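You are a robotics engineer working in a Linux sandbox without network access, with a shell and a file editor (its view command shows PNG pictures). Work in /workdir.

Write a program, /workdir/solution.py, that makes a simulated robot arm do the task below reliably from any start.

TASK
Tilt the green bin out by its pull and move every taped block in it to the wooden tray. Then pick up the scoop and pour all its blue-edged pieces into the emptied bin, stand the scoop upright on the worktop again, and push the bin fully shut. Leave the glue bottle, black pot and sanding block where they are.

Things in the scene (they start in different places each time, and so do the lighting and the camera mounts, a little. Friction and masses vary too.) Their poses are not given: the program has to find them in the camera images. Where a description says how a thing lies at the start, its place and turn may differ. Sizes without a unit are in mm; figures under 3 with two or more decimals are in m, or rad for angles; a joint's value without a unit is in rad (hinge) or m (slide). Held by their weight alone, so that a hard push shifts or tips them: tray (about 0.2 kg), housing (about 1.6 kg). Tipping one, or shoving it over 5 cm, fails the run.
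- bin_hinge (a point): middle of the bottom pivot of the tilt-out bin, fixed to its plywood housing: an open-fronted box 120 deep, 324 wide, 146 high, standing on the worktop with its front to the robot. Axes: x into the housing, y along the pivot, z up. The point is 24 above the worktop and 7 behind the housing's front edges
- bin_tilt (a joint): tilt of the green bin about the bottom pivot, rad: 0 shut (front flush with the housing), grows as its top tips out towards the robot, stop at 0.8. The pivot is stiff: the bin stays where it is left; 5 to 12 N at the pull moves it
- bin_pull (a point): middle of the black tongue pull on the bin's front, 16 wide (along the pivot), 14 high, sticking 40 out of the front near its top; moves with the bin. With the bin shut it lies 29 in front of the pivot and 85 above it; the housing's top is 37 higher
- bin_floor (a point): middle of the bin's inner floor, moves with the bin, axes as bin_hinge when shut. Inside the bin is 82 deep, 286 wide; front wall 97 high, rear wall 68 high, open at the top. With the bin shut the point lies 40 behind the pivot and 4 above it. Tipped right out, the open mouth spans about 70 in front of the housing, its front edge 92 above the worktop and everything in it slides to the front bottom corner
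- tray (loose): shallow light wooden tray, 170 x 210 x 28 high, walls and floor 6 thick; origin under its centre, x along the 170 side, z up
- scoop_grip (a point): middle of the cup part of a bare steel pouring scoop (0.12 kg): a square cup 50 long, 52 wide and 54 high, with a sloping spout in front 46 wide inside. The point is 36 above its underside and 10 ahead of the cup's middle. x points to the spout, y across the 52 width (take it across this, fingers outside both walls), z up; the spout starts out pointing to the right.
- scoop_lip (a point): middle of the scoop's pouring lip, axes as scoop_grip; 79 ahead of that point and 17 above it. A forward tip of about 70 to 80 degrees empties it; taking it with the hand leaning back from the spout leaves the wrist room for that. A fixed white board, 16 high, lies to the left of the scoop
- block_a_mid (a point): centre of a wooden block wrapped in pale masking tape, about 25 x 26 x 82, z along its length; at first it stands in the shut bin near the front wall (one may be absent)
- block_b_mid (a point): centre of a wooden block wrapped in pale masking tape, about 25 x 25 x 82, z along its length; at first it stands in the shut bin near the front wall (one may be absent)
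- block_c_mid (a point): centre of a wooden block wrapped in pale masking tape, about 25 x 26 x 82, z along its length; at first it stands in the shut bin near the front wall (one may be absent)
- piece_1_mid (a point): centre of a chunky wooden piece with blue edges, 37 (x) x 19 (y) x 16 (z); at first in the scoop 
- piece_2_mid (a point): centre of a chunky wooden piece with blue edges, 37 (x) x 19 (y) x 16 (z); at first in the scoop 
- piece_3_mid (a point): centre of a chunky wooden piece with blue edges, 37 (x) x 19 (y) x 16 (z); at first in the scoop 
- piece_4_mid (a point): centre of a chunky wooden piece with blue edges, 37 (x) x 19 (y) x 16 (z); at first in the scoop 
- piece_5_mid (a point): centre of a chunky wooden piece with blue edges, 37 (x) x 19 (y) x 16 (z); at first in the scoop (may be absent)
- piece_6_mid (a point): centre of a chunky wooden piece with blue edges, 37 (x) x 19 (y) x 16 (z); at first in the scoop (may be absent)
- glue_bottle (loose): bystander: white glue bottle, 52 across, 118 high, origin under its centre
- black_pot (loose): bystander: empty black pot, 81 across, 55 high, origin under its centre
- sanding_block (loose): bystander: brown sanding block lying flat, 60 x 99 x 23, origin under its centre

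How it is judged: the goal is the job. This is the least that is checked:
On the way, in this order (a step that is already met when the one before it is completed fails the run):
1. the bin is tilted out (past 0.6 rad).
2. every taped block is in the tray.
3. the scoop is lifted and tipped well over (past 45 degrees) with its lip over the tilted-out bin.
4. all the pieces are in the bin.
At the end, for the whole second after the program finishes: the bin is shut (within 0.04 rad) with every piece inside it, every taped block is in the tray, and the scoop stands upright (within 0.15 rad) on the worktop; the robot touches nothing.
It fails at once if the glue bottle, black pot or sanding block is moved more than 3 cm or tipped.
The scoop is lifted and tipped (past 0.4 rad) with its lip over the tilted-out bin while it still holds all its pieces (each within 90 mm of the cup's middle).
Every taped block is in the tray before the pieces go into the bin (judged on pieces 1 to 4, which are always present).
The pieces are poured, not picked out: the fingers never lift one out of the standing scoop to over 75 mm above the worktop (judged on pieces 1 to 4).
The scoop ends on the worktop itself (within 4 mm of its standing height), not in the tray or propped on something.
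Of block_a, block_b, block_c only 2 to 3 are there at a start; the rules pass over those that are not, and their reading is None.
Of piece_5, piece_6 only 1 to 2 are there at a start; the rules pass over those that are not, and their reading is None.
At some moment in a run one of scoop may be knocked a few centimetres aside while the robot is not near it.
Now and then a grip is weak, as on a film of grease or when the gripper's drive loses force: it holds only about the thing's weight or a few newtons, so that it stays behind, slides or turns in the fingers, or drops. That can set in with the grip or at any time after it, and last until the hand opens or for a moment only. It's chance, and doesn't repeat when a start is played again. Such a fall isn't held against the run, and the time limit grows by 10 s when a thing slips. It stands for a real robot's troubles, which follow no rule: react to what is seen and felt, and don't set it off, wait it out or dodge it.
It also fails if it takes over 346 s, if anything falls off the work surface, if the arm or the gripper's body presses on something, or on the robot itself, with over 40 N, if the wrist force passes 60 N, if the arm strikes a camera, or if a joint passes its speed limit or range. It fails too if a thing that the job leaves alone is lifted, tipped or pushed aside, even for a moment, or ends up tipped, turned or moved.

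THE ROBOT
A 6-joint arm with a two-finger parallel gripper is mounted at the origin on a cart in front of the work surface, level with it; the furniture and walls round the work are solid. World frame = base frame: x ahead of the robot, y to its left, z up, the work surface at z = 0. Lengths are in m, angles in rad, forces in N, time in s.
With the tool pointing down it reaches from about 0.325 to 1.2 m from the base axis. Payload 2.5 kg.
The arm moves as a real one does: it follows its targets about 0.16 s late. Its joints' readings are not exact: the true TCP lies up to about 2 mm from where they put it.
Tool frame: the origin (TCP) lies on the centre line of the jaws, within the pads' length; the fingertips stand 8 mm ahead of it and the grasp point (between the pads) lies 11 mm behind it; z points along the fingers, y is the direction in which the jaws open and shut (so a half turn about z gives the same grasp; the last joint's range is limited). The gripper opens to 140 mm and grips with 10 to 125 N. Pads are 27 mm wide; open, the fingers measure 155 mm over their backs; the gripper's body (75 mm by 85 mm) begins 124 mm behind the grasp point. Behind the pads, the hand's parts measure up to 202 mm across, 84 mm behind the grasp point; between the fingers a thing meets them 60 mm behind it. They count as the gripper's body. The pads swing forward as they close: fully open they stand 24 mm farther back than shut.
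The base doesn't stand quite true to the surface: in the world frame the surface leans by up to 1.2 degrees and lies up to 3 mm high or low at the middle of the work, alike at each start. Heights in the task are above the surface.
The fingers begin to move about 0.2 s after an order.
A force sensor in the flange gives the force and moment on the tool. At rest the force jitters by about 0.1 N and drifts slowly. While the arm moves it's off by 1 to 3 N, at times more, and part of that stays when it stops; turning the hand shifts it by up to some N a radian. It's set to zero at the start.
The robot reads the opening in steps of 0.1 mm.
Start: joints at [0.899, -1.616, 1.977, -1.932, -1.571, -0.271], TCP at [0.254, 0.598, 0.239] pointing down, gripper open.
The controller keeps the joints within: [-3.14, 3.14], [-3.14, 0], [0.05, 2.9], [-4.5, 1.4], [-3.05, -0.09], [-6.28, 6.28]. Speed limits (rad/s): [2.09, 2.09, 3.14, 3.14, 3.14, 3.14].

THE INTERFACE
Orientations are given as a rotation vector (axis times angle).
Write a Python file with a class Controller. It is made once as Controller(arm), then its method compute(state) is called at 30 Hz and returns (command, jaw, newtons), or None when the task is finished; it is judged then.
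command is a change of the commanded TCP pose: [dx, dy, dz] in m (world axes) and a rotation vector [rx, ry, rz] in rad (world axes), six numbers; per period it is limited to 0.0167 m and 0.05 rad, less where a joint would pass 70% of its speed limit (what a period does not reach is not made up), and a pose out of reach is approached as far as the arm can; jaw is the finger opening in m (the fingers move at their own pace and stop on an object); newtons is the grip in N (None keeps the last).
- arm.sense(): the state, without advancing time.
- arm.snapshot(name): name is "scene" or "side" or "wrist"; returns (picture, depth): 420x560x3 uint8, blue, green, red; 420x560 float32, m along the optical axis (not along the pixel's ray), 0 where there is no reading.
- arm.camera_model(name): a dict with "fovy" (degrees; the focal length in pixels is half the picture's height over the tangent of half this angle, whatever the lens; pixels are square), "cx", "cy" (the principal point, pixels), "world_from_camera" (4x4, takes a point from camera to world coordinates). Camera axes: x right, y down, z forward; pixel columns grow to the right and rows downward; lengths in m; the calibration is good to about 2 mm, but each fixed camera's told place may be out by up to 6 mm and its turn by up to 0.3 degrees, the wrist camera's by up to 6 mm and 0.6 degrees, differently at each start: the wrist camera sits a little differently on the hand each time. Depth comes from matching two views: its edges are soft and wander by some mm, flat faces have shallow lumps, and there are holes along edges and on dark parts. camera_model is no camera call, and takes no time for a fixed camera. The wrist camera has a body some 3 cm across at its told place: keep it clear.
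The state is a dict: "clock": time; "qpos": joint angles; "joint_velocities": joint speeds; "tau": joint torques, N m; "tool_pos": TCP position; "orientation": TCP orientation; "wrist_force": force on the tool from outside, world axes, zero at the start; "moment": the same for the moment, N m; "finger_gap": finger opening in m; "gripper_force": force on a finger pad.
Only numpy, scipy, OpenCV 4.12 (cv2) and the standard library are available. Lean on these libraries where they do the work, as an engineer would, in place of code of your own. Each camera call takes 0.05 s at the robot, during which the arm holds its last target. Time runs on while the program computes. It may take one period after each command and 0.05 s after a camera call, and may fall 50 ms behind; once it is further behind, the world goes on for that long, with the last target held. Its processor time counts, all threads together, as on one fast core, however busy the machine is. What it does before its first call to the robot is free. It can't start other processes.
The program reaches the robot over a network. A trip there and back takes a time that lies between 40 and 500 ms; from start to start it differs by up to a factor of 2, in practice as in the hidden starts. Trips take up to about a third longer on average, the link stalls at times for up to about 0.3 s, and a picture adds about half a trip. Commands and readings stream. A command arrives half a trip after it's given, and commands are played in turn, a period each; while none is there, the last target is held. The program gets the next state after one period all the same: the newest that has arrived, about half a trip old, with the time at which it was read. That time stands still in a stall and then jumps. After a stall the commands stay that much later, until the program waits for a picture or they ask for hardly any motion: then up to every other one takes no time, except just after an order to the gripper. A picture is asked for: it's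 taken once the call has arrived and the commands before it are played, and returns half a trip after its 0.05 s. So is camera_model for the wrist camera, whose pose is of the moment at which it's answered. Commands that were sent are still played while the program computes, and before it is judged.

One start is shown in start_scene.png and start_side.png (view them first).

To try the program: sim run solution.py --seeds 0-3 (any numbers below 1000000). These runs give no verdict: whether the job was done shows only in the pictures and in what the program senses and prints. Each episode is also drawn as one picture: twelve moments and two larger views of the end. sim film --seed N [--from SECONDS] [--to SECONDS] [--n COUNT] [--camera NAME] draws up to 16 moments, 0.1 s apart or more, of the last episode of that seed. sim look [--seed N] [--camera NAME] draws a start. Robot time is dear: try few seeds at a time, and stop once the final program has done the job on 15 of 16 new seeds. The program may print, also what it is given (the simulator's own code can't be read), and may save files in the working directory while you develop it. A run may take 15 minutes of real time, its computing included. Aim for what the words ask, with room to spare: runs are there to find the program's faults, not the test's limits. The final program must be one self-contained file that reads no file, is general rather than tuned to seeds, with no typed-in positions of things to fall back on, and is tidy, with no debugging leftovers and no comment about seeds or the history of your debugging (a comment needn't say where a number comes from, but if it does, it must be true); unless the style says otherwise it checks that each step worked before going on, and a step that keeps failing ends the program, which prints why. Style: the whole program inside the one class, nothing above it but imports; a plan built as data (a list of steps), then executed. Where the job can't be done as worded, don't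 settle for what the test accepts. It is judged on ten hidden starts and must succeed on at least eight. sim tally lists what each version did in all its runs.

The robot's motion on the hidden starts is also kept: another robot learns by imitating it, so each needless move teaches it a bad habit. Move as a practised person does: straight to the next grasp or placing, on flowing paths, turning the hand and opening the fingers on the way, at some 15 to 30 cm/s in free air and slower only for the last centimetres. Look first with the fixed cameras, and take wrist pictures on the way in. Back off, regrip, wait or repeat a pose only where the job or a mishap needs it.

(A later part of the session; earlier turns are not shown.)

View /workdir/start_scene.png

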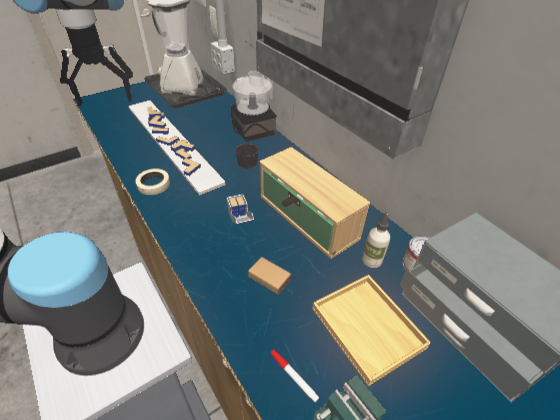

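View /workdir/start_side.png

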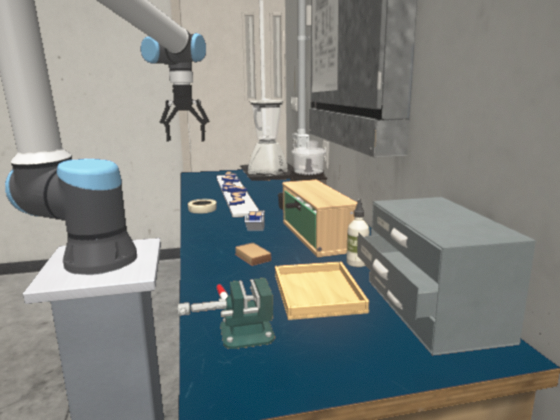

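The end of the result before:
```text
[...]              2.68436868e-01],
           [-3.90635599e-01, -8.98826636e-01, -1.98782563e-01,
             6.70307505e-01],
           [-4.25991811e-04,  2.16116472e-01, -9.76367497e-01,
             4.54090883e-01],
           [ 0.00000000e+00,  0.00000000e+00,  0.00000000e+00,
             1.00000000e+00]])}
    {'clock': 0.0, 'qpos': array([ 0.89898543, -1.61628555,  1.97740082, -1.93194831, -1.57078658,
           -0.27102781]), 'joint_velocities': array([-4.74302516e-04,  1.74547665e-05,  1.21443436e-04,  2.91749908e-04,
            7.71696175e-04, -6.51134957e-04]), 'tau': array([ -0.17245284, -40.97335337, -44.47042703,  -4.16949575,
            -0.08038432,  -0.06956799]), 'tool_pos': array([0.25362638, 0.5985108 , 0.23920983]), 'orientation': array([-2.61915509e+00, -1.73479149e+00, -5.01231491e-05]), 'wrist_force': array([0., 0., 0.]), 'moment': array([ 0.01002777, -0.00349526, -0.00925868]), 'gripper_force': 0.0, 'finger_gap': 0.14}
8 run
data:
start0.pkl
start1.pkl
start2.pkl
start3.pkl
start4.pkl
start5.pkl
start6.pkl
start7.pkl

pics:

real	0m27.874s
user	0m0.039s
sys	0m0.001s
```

```bash
cd /workdir; cat > dev/v.py <<'E'
import numpy as np, pickle, cv2
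def cloud(shot,m):
    im,d=shot; f=210/np.tan(np.radians(m['fovy'])/2)
    v,u=np.mgrid[:420,:560]
    P=np.stack([(u-m['cx'])/f*d,(v-m['cy'])/f*d,d],-1)
    T=m['world_from_camera']; return P@T[:3,:3].T+T[:3,3]
def top(P,im,ok,x0=0.2,x1=0.95,y0=-0.6,y1=0.6,res=0.002):
    H=int((x1-x0)/res);W=int((y1-y0)/res)
    o=np.zeros((H,W,3),np.uint8); h=np.zeros((H,W))
    p=P[ok];c=im[ok];i=np.argsort(p[:,2]);p=p[i];c=c[i]
    r=((x1-p[:,0])/res).astype(int);q=((y1-p[:,1])/res).astype(int)
    k=(r>=0)&(r<H)&(q>=0)&(q<W)&(p[:,2]<0.3)
    o[r[k],q[k]]=c[k]; h[r[k],q[k]]=p[k,2]
    return o,h
E
cat > dev/a.py <<'E'
from v import *
D=[pickle.load(open(f'data/start{k}.pkl','rb')) for k in range(8)]
t=[cv2.resize(d['scene'][0][0][120:410,180:480],None,fx=1.6,fy=1.6,interpolation=cv2.INTER_CUBIC) for d in D]
cv2.imwrite('pics/a.png',np.vstack([np.hstack(t[:4]),np.hstack(t[4:])]))
d=D[0];rows=[]
for n in ('scene','side','wrist'):
    s,m=d[n];P=cloud(s,m)
    z=cv2.applyColorMap(np.clip((P[...,2]+0.02)/0.2*255,0,255).astype(np.uint8),cv2.COLORMAP_TURBO);z[s[1]==0]=0
    rows.append(np.vstack([s[0],z]))
cv2.imwrite('pics/b.png',np.hstack(rows))
t=[]
for d in D[:6]:
    s,m=d['scene'];P=cloud(s,m);t.append(top(P,s[0],s[1]>0)[0])
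cv2.imwrite('pics/c.png',np.vstack([np.hstack(t[:3]),np.hstack(t[3:])]))
E
python3 dev/a.py
```

View /workdir/pics/a.png

View /workdir/pics/b.png

View /workdir/pics/c.png

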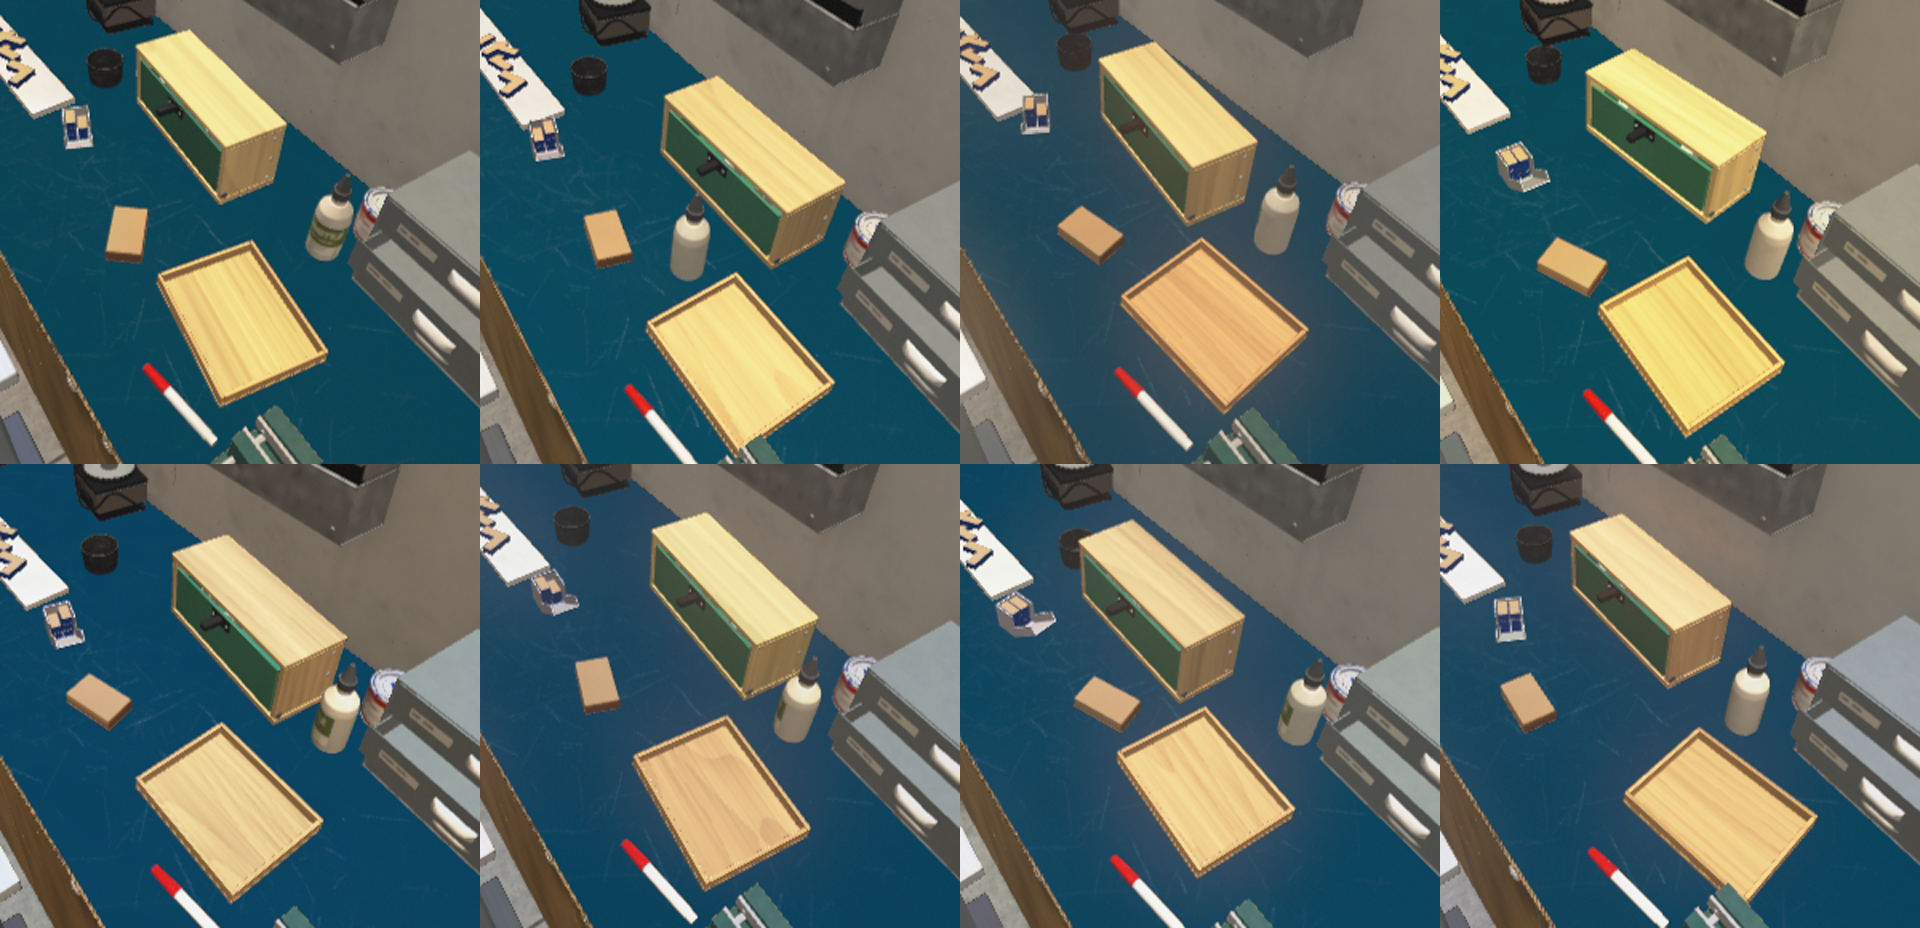

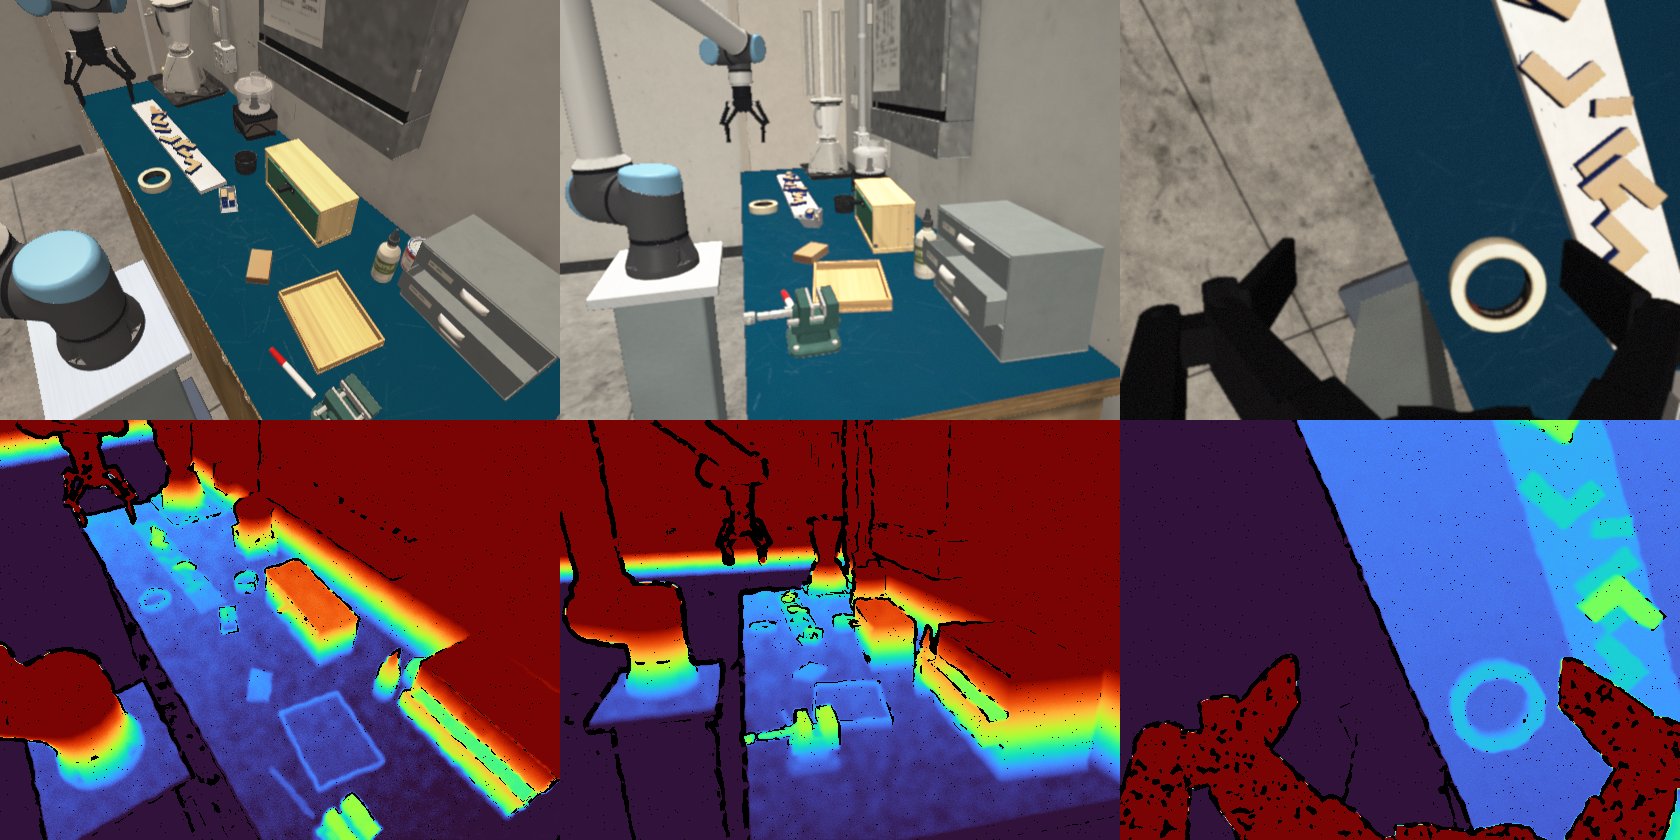

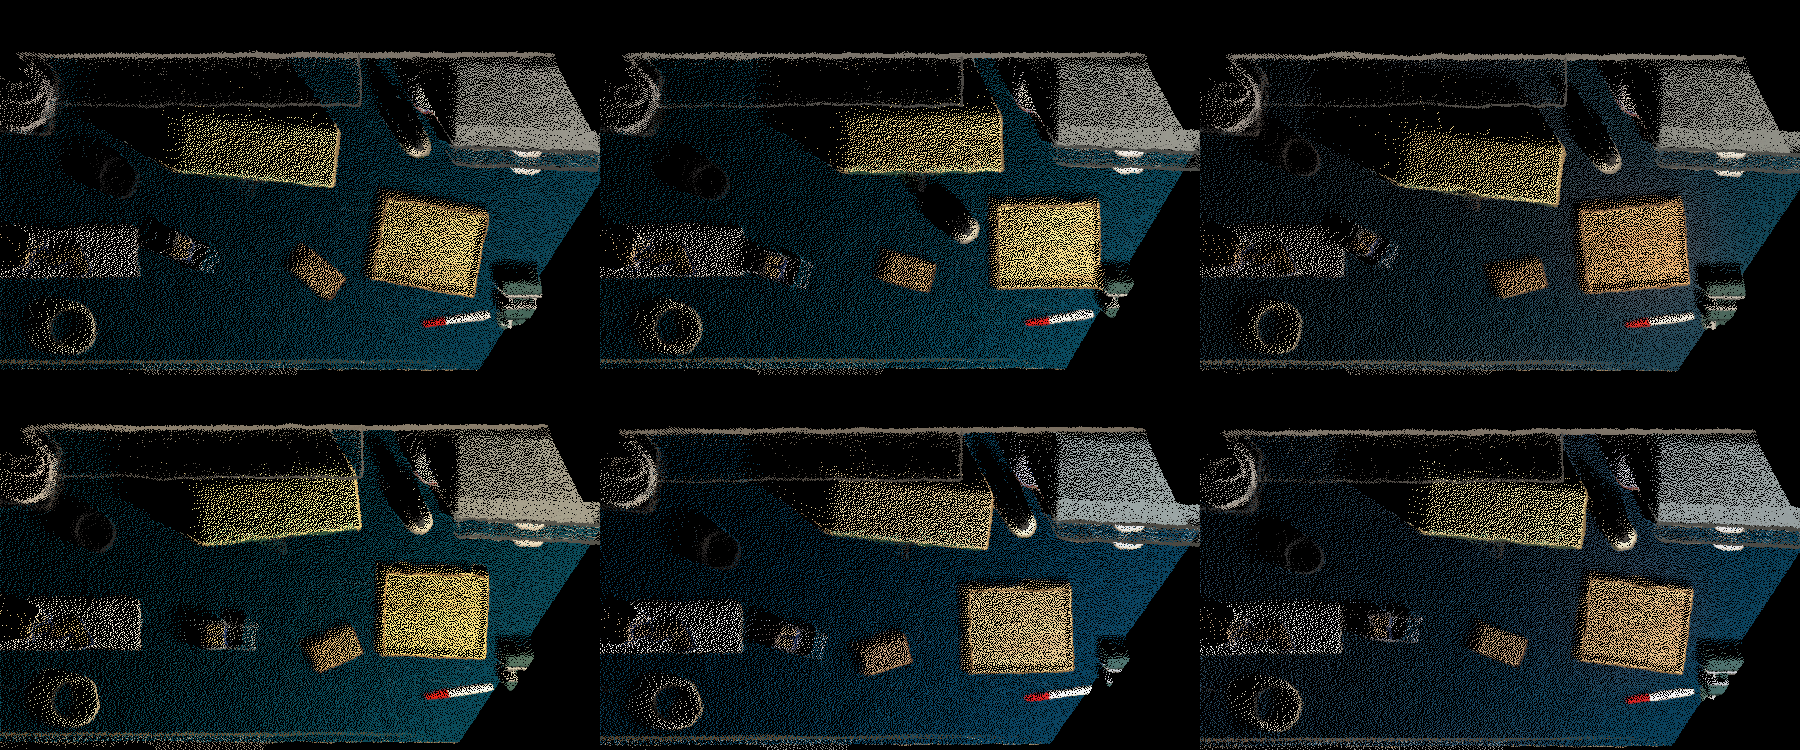

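```bash
cd /workdir; cat > dev/kin.py <<'E'
import numpy as np
from scipy.spatial.transform import Rotation as Rot
def frames(q,p=(0.1807,-0.6127,-0.57155,0.17415,0.11985,0.11655)):
    d=[p[0],0,0,p[3],p[4],p[5]];a=[0,p[1],p[2],0,0,0];al=[np.pi/2,0,0,np.pi/2,-np.pi/2,0]
    T=np.diag([-1.,-1,1,1]);o=[T]
    for i in range(6):
        c,s,ca,sa=np.cos(q[i]),np.sin(q[i]),np.cos(al[i]),np.sin(al[i])
        T=T@np.array([[c,-s*ca,s*sa,a[i]*c],[s,c*ca,-c*sa,a[i]*s],[0,sa,ca,d[i]],[0,0,0,1]]);o.append(T)
    return o
if __name__=='__main__':
    q=[0.899,-1.6163,1.9774,-1.9319,-1.5708,-0.271]
    for p in [(0.1807,-0.6127,-0.57155,0.17415,0.11985,0.11655),(0.1273,-0.612,-0.5723,0.163941,0.1157,0.0922),(0.1625,-0.425,-0.3922,0.1333,0.0997,0.0996)]:
        print(frames(q,p)[-1].round(4))
E
python3 dev/kin.py
cat > dev/a.py <<'E'
from v import *
from scipy.spatial.transform import Rotation as Rot
D=[pickle.load(open(f'data/start{k}.pkl','rb')) for k in range(8)]
t=[]
for d in D:
    s,m=d['wrist'];st=d['state'];R=Rot.from_rotvec(st['orientation']).as_matrix()
    T=np.eye(4);T[:3,:3]=R;T[:3,3]=st['tool_pos'];C=np.linalg.inv(T)@m['world_from_camera']
    P=cloud(s,dict(m,world_from_camera=C))
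    ok=(s[1]>0)&(s[1]<0.25)
    o=np.zeros((500,900,3),np.uint8)
    p=P[ok];p=p[p[:,2]>-0.11]
    for sg,of in((1,0),(-1,450)):
        q=p[p[:,1]*sg>0]
        for (u,v) in (((np.abs(q[:,1])-0.05)*4000,(q[:,2]+0.11)*4000),(q[:,0]*4000+330,(q[:,2]+0.11)*4000)):
            o[v.astype(int).clip(0,499),(u+of).astype(int).clip(0,899)]=255
        cv2.line(o,(of+80,0),(of+80,500),(0,0,255));cv2.line(o,(of+330+54,0),(of+330+54,500),(0,0,255));cv2.line(o,(of+330-54,0),(of+330-54,500),(0,0,255))
    cv2.line(o,(0,376),(900,376),(0,255,0))
    t.append(o)
    for n in ('scene','side','wrist'):
        s,m=d[n];P=cloud(s,m);h=cv2.cvtColor(s[0],cv2.COLOR_BGR2HSV)
        k=(s[1]>0)&(abs(P[...,2])<0.025)&(h[...,0]>85)&(h[...,0]<115)&(h[...,1]>120)
        p=P[k]
        for _ in range(3):
            A=np.c_[p[:,:2]-[0.5,0],np.ones(len(p))];c=np.linalg.lstsq(A,p[:,2],rcond=None)[0];r=p[:,2]-A@c;p=p[abs(r)<2.5*r.std()]
        print(n,c.round(4),r.std().round(4),end=' | ')
    print()
print(C)
cv2.imwrite('pics/a.png',np.vstack([np.hstack(t[:2]),np.hstack(t[2:4]),np.hstack(t[4:6])]))
t=[(np.clip((d['wrist'][0][0][200:]/255.)**0.5,0,1)*255).astype(np.uint8) for d in D[:6]]
cv2.imwrite('pics/b.png',cv2.resize(np.vstack([np.hstack(t[:2]),np.hstack(t[2:4]),np.hstack(t[4:6])]),None,fx=1.6,fy=1.6))
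E
python3 dev/a.py
```

View /workdir/pics/a.png

View /workdir/pics/b.png

```text
[[ 0.9208 -0.3902  0.      0.2537]
 [-0.3902 -0.9208  0.      0.5989]
 [ 0.     -0.     -1.      0.4743]
 [ 0.      0.      0.      1.    ]]
[[ 0.9208 -0.3902  0.      0.2596]
 [-0.3902 -0.9208  0.      0.5899]
 [ 0.     -0.     -1.      0.4443]
 [ 0.      0.      0.      1.    ]]
[[ 0.9208 -0.3902  0.      0.174 ]
 [-0.3902 -0.9208  0.      0.433 ]
 [ 0.     -0.     -1.      0.3489]
 [ 0.      0.      0.      1.    ]]
scene [-0.0033  0.0239 -0.0065] 0.0021 | side [0.0004 0.0226 0.0011] 0.0016 | wrist [-0.      0.0185 -0.0032] 0.0008 | 
scene [-0.0022  0.0167 -0.0044] 0.0021 | side [-0.004   0.0142 -0.0121] 0.0016 | wrist [-0.01    0.0192 -0.0016] 0.0008 | 
scene [-0.0071  0.0241  0.0031] 0.0019 | side [-0.0076  0.0214 -0.0066] 0.0016 | wrist [-0.013   0.0214 -0.0042] 0.0008 | 
scene [-0.0041  0.0226 -0.0071] 0.0021 | side [-0.0053  0.0182 -0.0069] 0.0018 | wrist [-0.0077  0.0184  0.0001] 0.0008 | 
scene [-0.0064  0.0165 -0.004 ] 0.0021 | side [-0.0035  0.0213 -0.0004] 0.0017 | wrist [-0.0036  0.0202 -0.0074] 0.0009 | 
scene [-0.0076  0.0178 -0.0035] 0.0021 | side [-0.0069  0.0205 -0.0055] 0.0016 | wrist [-0.0076  0.0177 -0.0083] 0.0009 | 
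scene [-0.003   0.0207  0.0005] 0.0021 | side [-0.0003  0.0192  0.0025] 0.0016 | wrist [-0.0088  0.0185  0.0015] 0.0008 | 
scene [-0.0058  0.0208 -0.0028] 0.002 | side [-0.0044  0.0198 -0.0016] 0.0016 | wrist [-0.005   0.0135  0.0023] 0.0008 | 
[[-5.38926563e-04 -9.76359284e-01 -2.16153322e-01  7.18935532e-02]
 [ 9.99999764e-01 -4.34016037e-04 -5.32820162e-04 -1.43737904e-02]
 [ 4.26409904e-04 -2.16153558e-01  9.76359287e-01 -2.14878333e-01]
 [ 0.00000000e+00  0.00000000e+00  0.00000000e+00  1.00000000e+00]]
```

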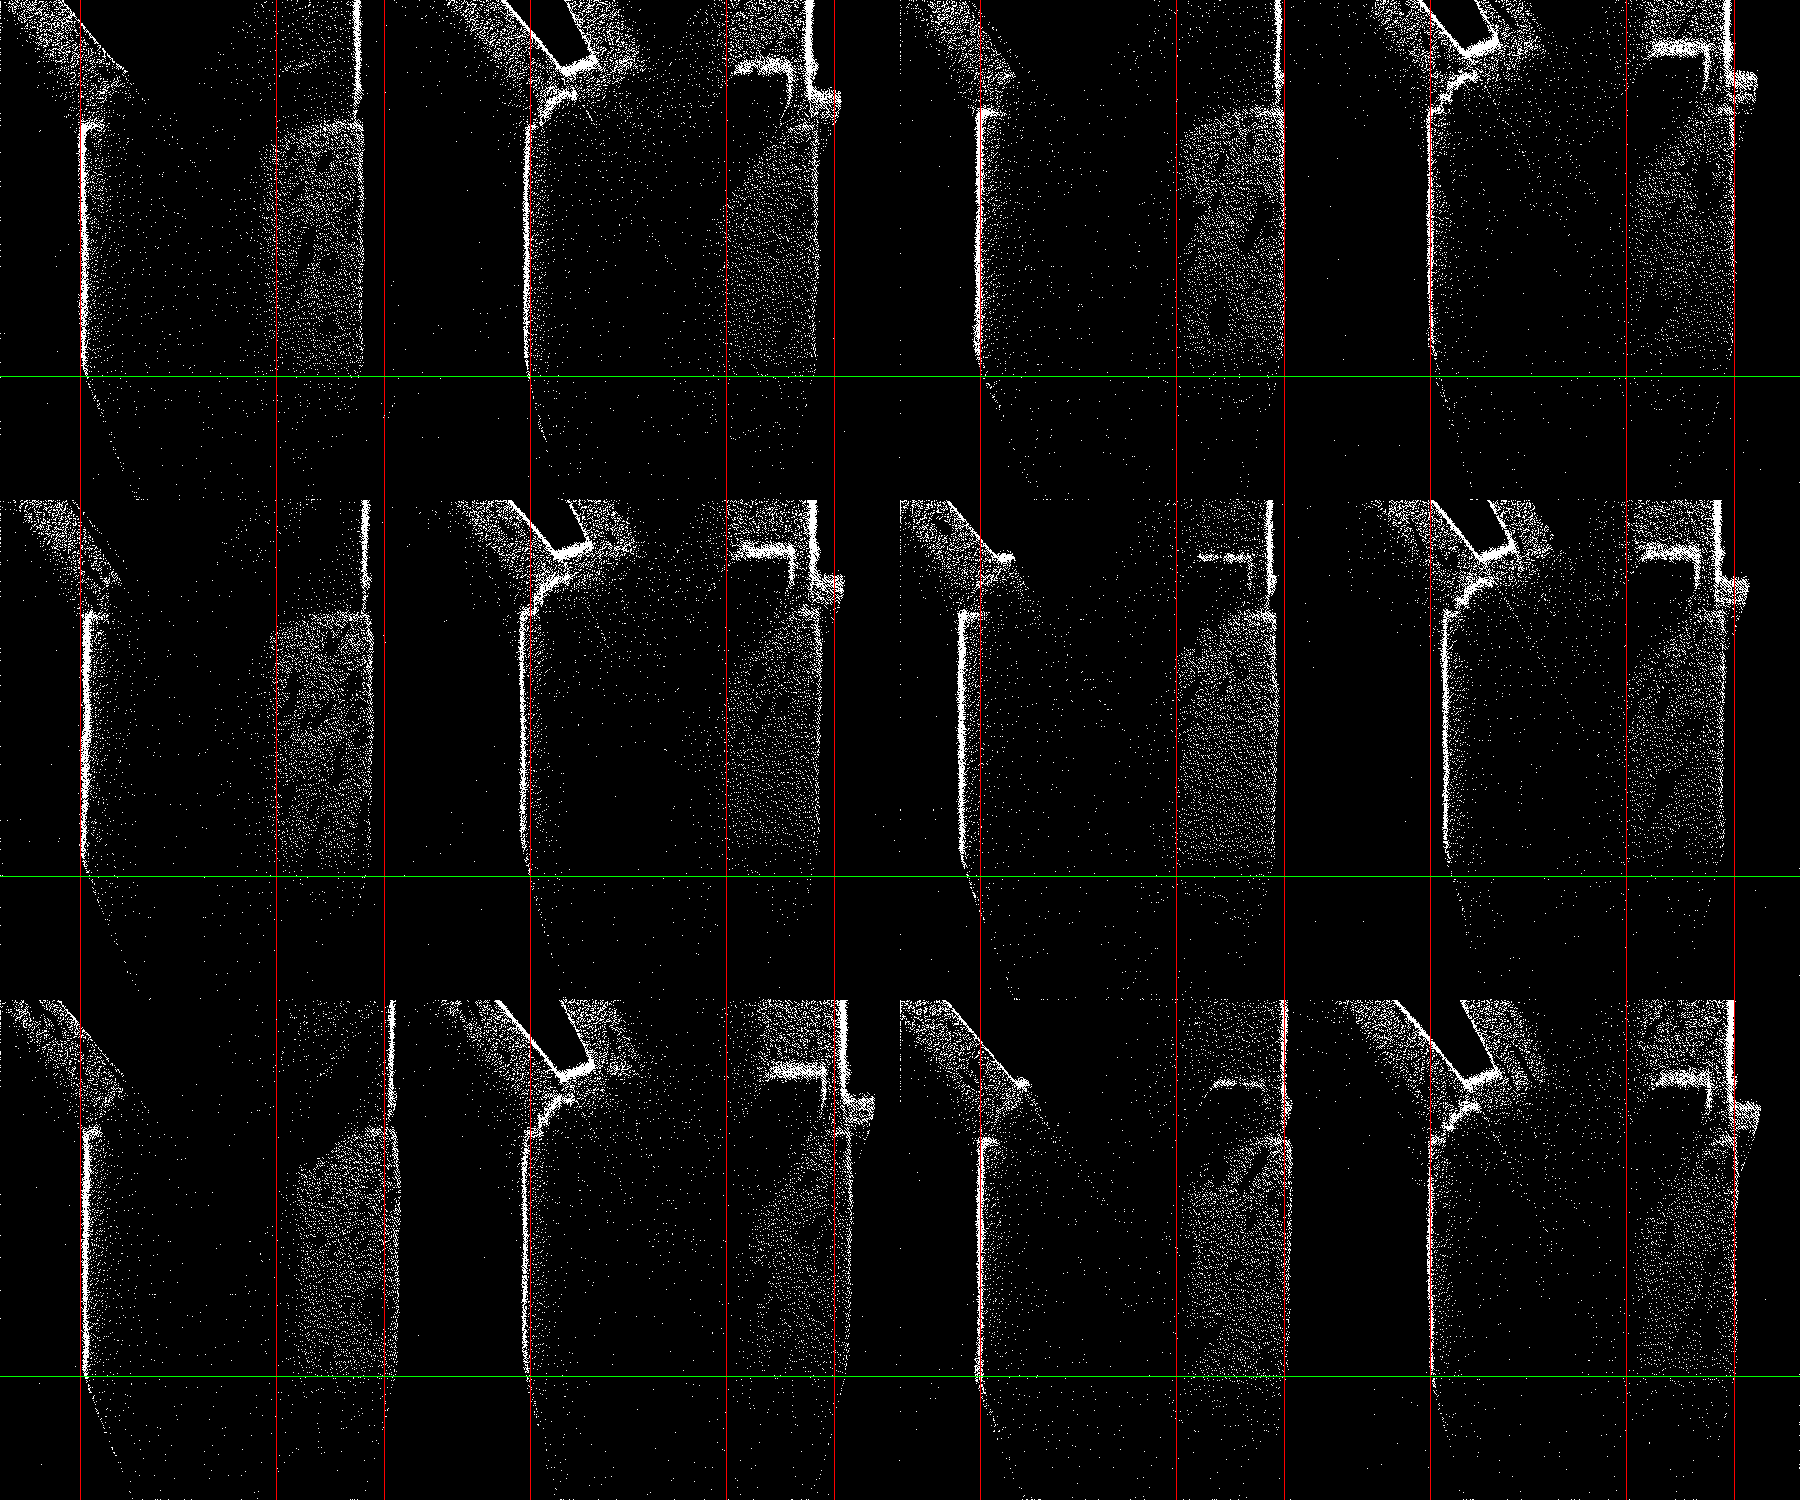

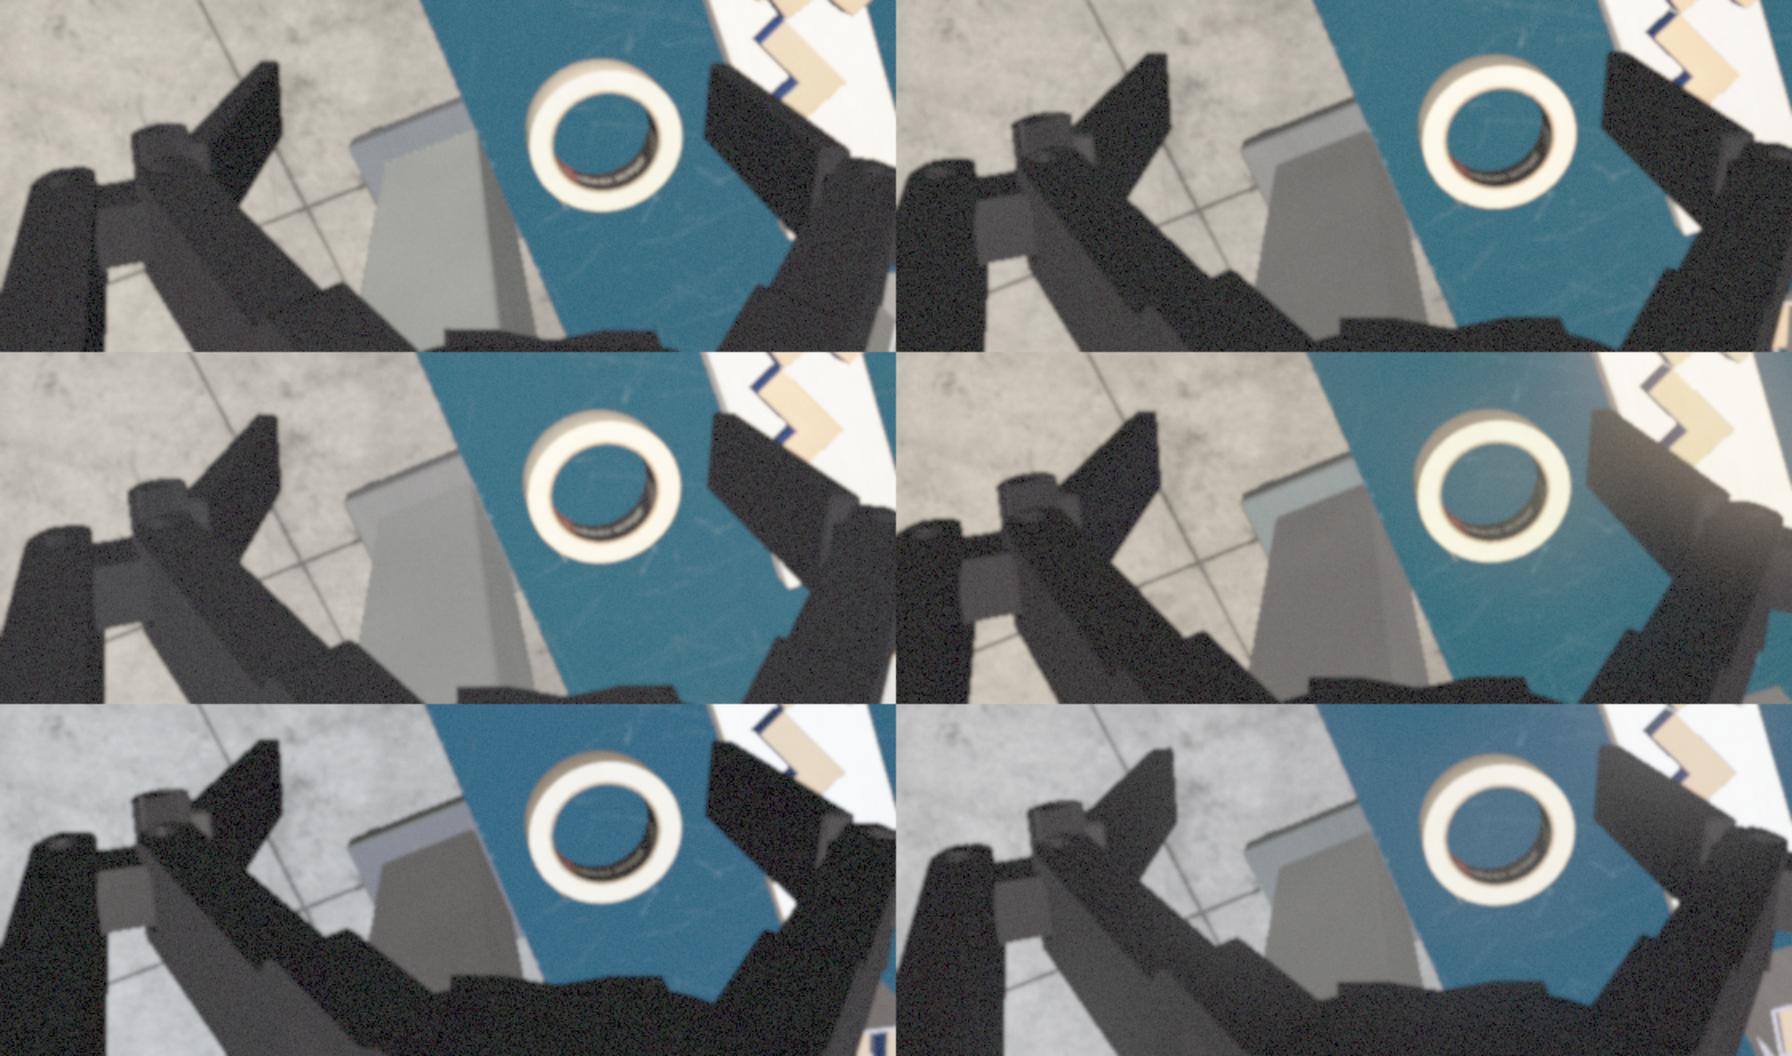

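```bash
cd /workdir; cat > dev/a.py <<'E'
from v import *
from scipy.spatial.transform import Rotation as Rot
D=[pickle.load(open(f'data/start{k}.pkl','rb')) for k in range(8)]
def mode(v,w=0.0008):
    g=np.arange(v.min(),v.max(),0.0002);c=np.exp(-0.5*((v[::1,None]-g)/w)**2).sum(0);return g[c.argmax()]
O=[]
for d in D:
    s,m=d['wrist'];st=d['state'];R=Rot.from_rotvec(st['orientation']).as_matrix()
    T=np.eye(4);T[:3,:3]=R;T[:3,3]=st['tool_pos'];C=np.linalg.inv(T)@m['world_from_camera']
    P=cloud(s,dict(m,world_from_camera=C));p=P[(s[1]>0)&(s[1]<0.25)];o=[]
    for sg in(1,-1):
        q=p[(abs(p[:,1]*sg-0.072)<0.014)&(abs(p[:,0])<0.025)]
        k=q[(q[:,2]>-0.068)&(q[:,2]<-0.028)]
        y=mode(k[:,1]); x=mode(k[(k[:,1]-y)*sg>0.002,0])
        k=q[(q[:,2]>-0.091)&(q[:,2]<-0.068)&(abs((q[:,1]-y)*sg-0.0025)<0.0015)&(q[:,0]<x-0.001)]
        z=mode(k[:,2]);o+=[x,y-0.07*sg,z]
    O.append(o);print((np.array(o)*1000).round(1),len(k))
print(np.mean(O,0)*1000)
s,m=D[0]['scene'];P=cloud(s,m);ok=s[1]>0
k=ok&(P[...,2]>0.3)&(P[...,0]>0.6)&(P[...,0]<0.8)&(abs(P[...,1])<0.3);print(np.percentile(P[k],[1,50,99],axis=0))
E
python3 dev/a.py
```

```text
[  7.7   1.  -79.    9.    0.8 -78.6] 165
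[ 13.2  -0.2 -81.9  13.1  -0.2 -82.8] 75
[ 10.1   1.4 -80.9   9.6   1.9 -82.2] 153
[ 11.3  -4.6 -81.2  10.3  -3.9 -81.4] 87
[ 16.8   1.4 -77.2  17.5   1.4 -77. ] 164
[ 14.7   0.1 -74.8  13.8  -0.2 -75.2] 130
[ 12.7   1.2 -84.1  12.4   1.6 -84.8] 75
[ 13.   -1.8 -81.5  12.3  -1.9 -81.4] 134
[ 1.24283905e+01 -1.72472394e-01 -8.00634151e+01  1.22581216e+01
 -5.89840327e-02 -8.04092859e+01]
[[ 7.37269442e-01 -1.24979776e-01  3.03858306e-01]
 [ 7.44101392e-01  1.29015696e-04  4.66121691e-01]
 [ 7.95628685e-01  2.89943627e-01  5.99967279e-01]]
```

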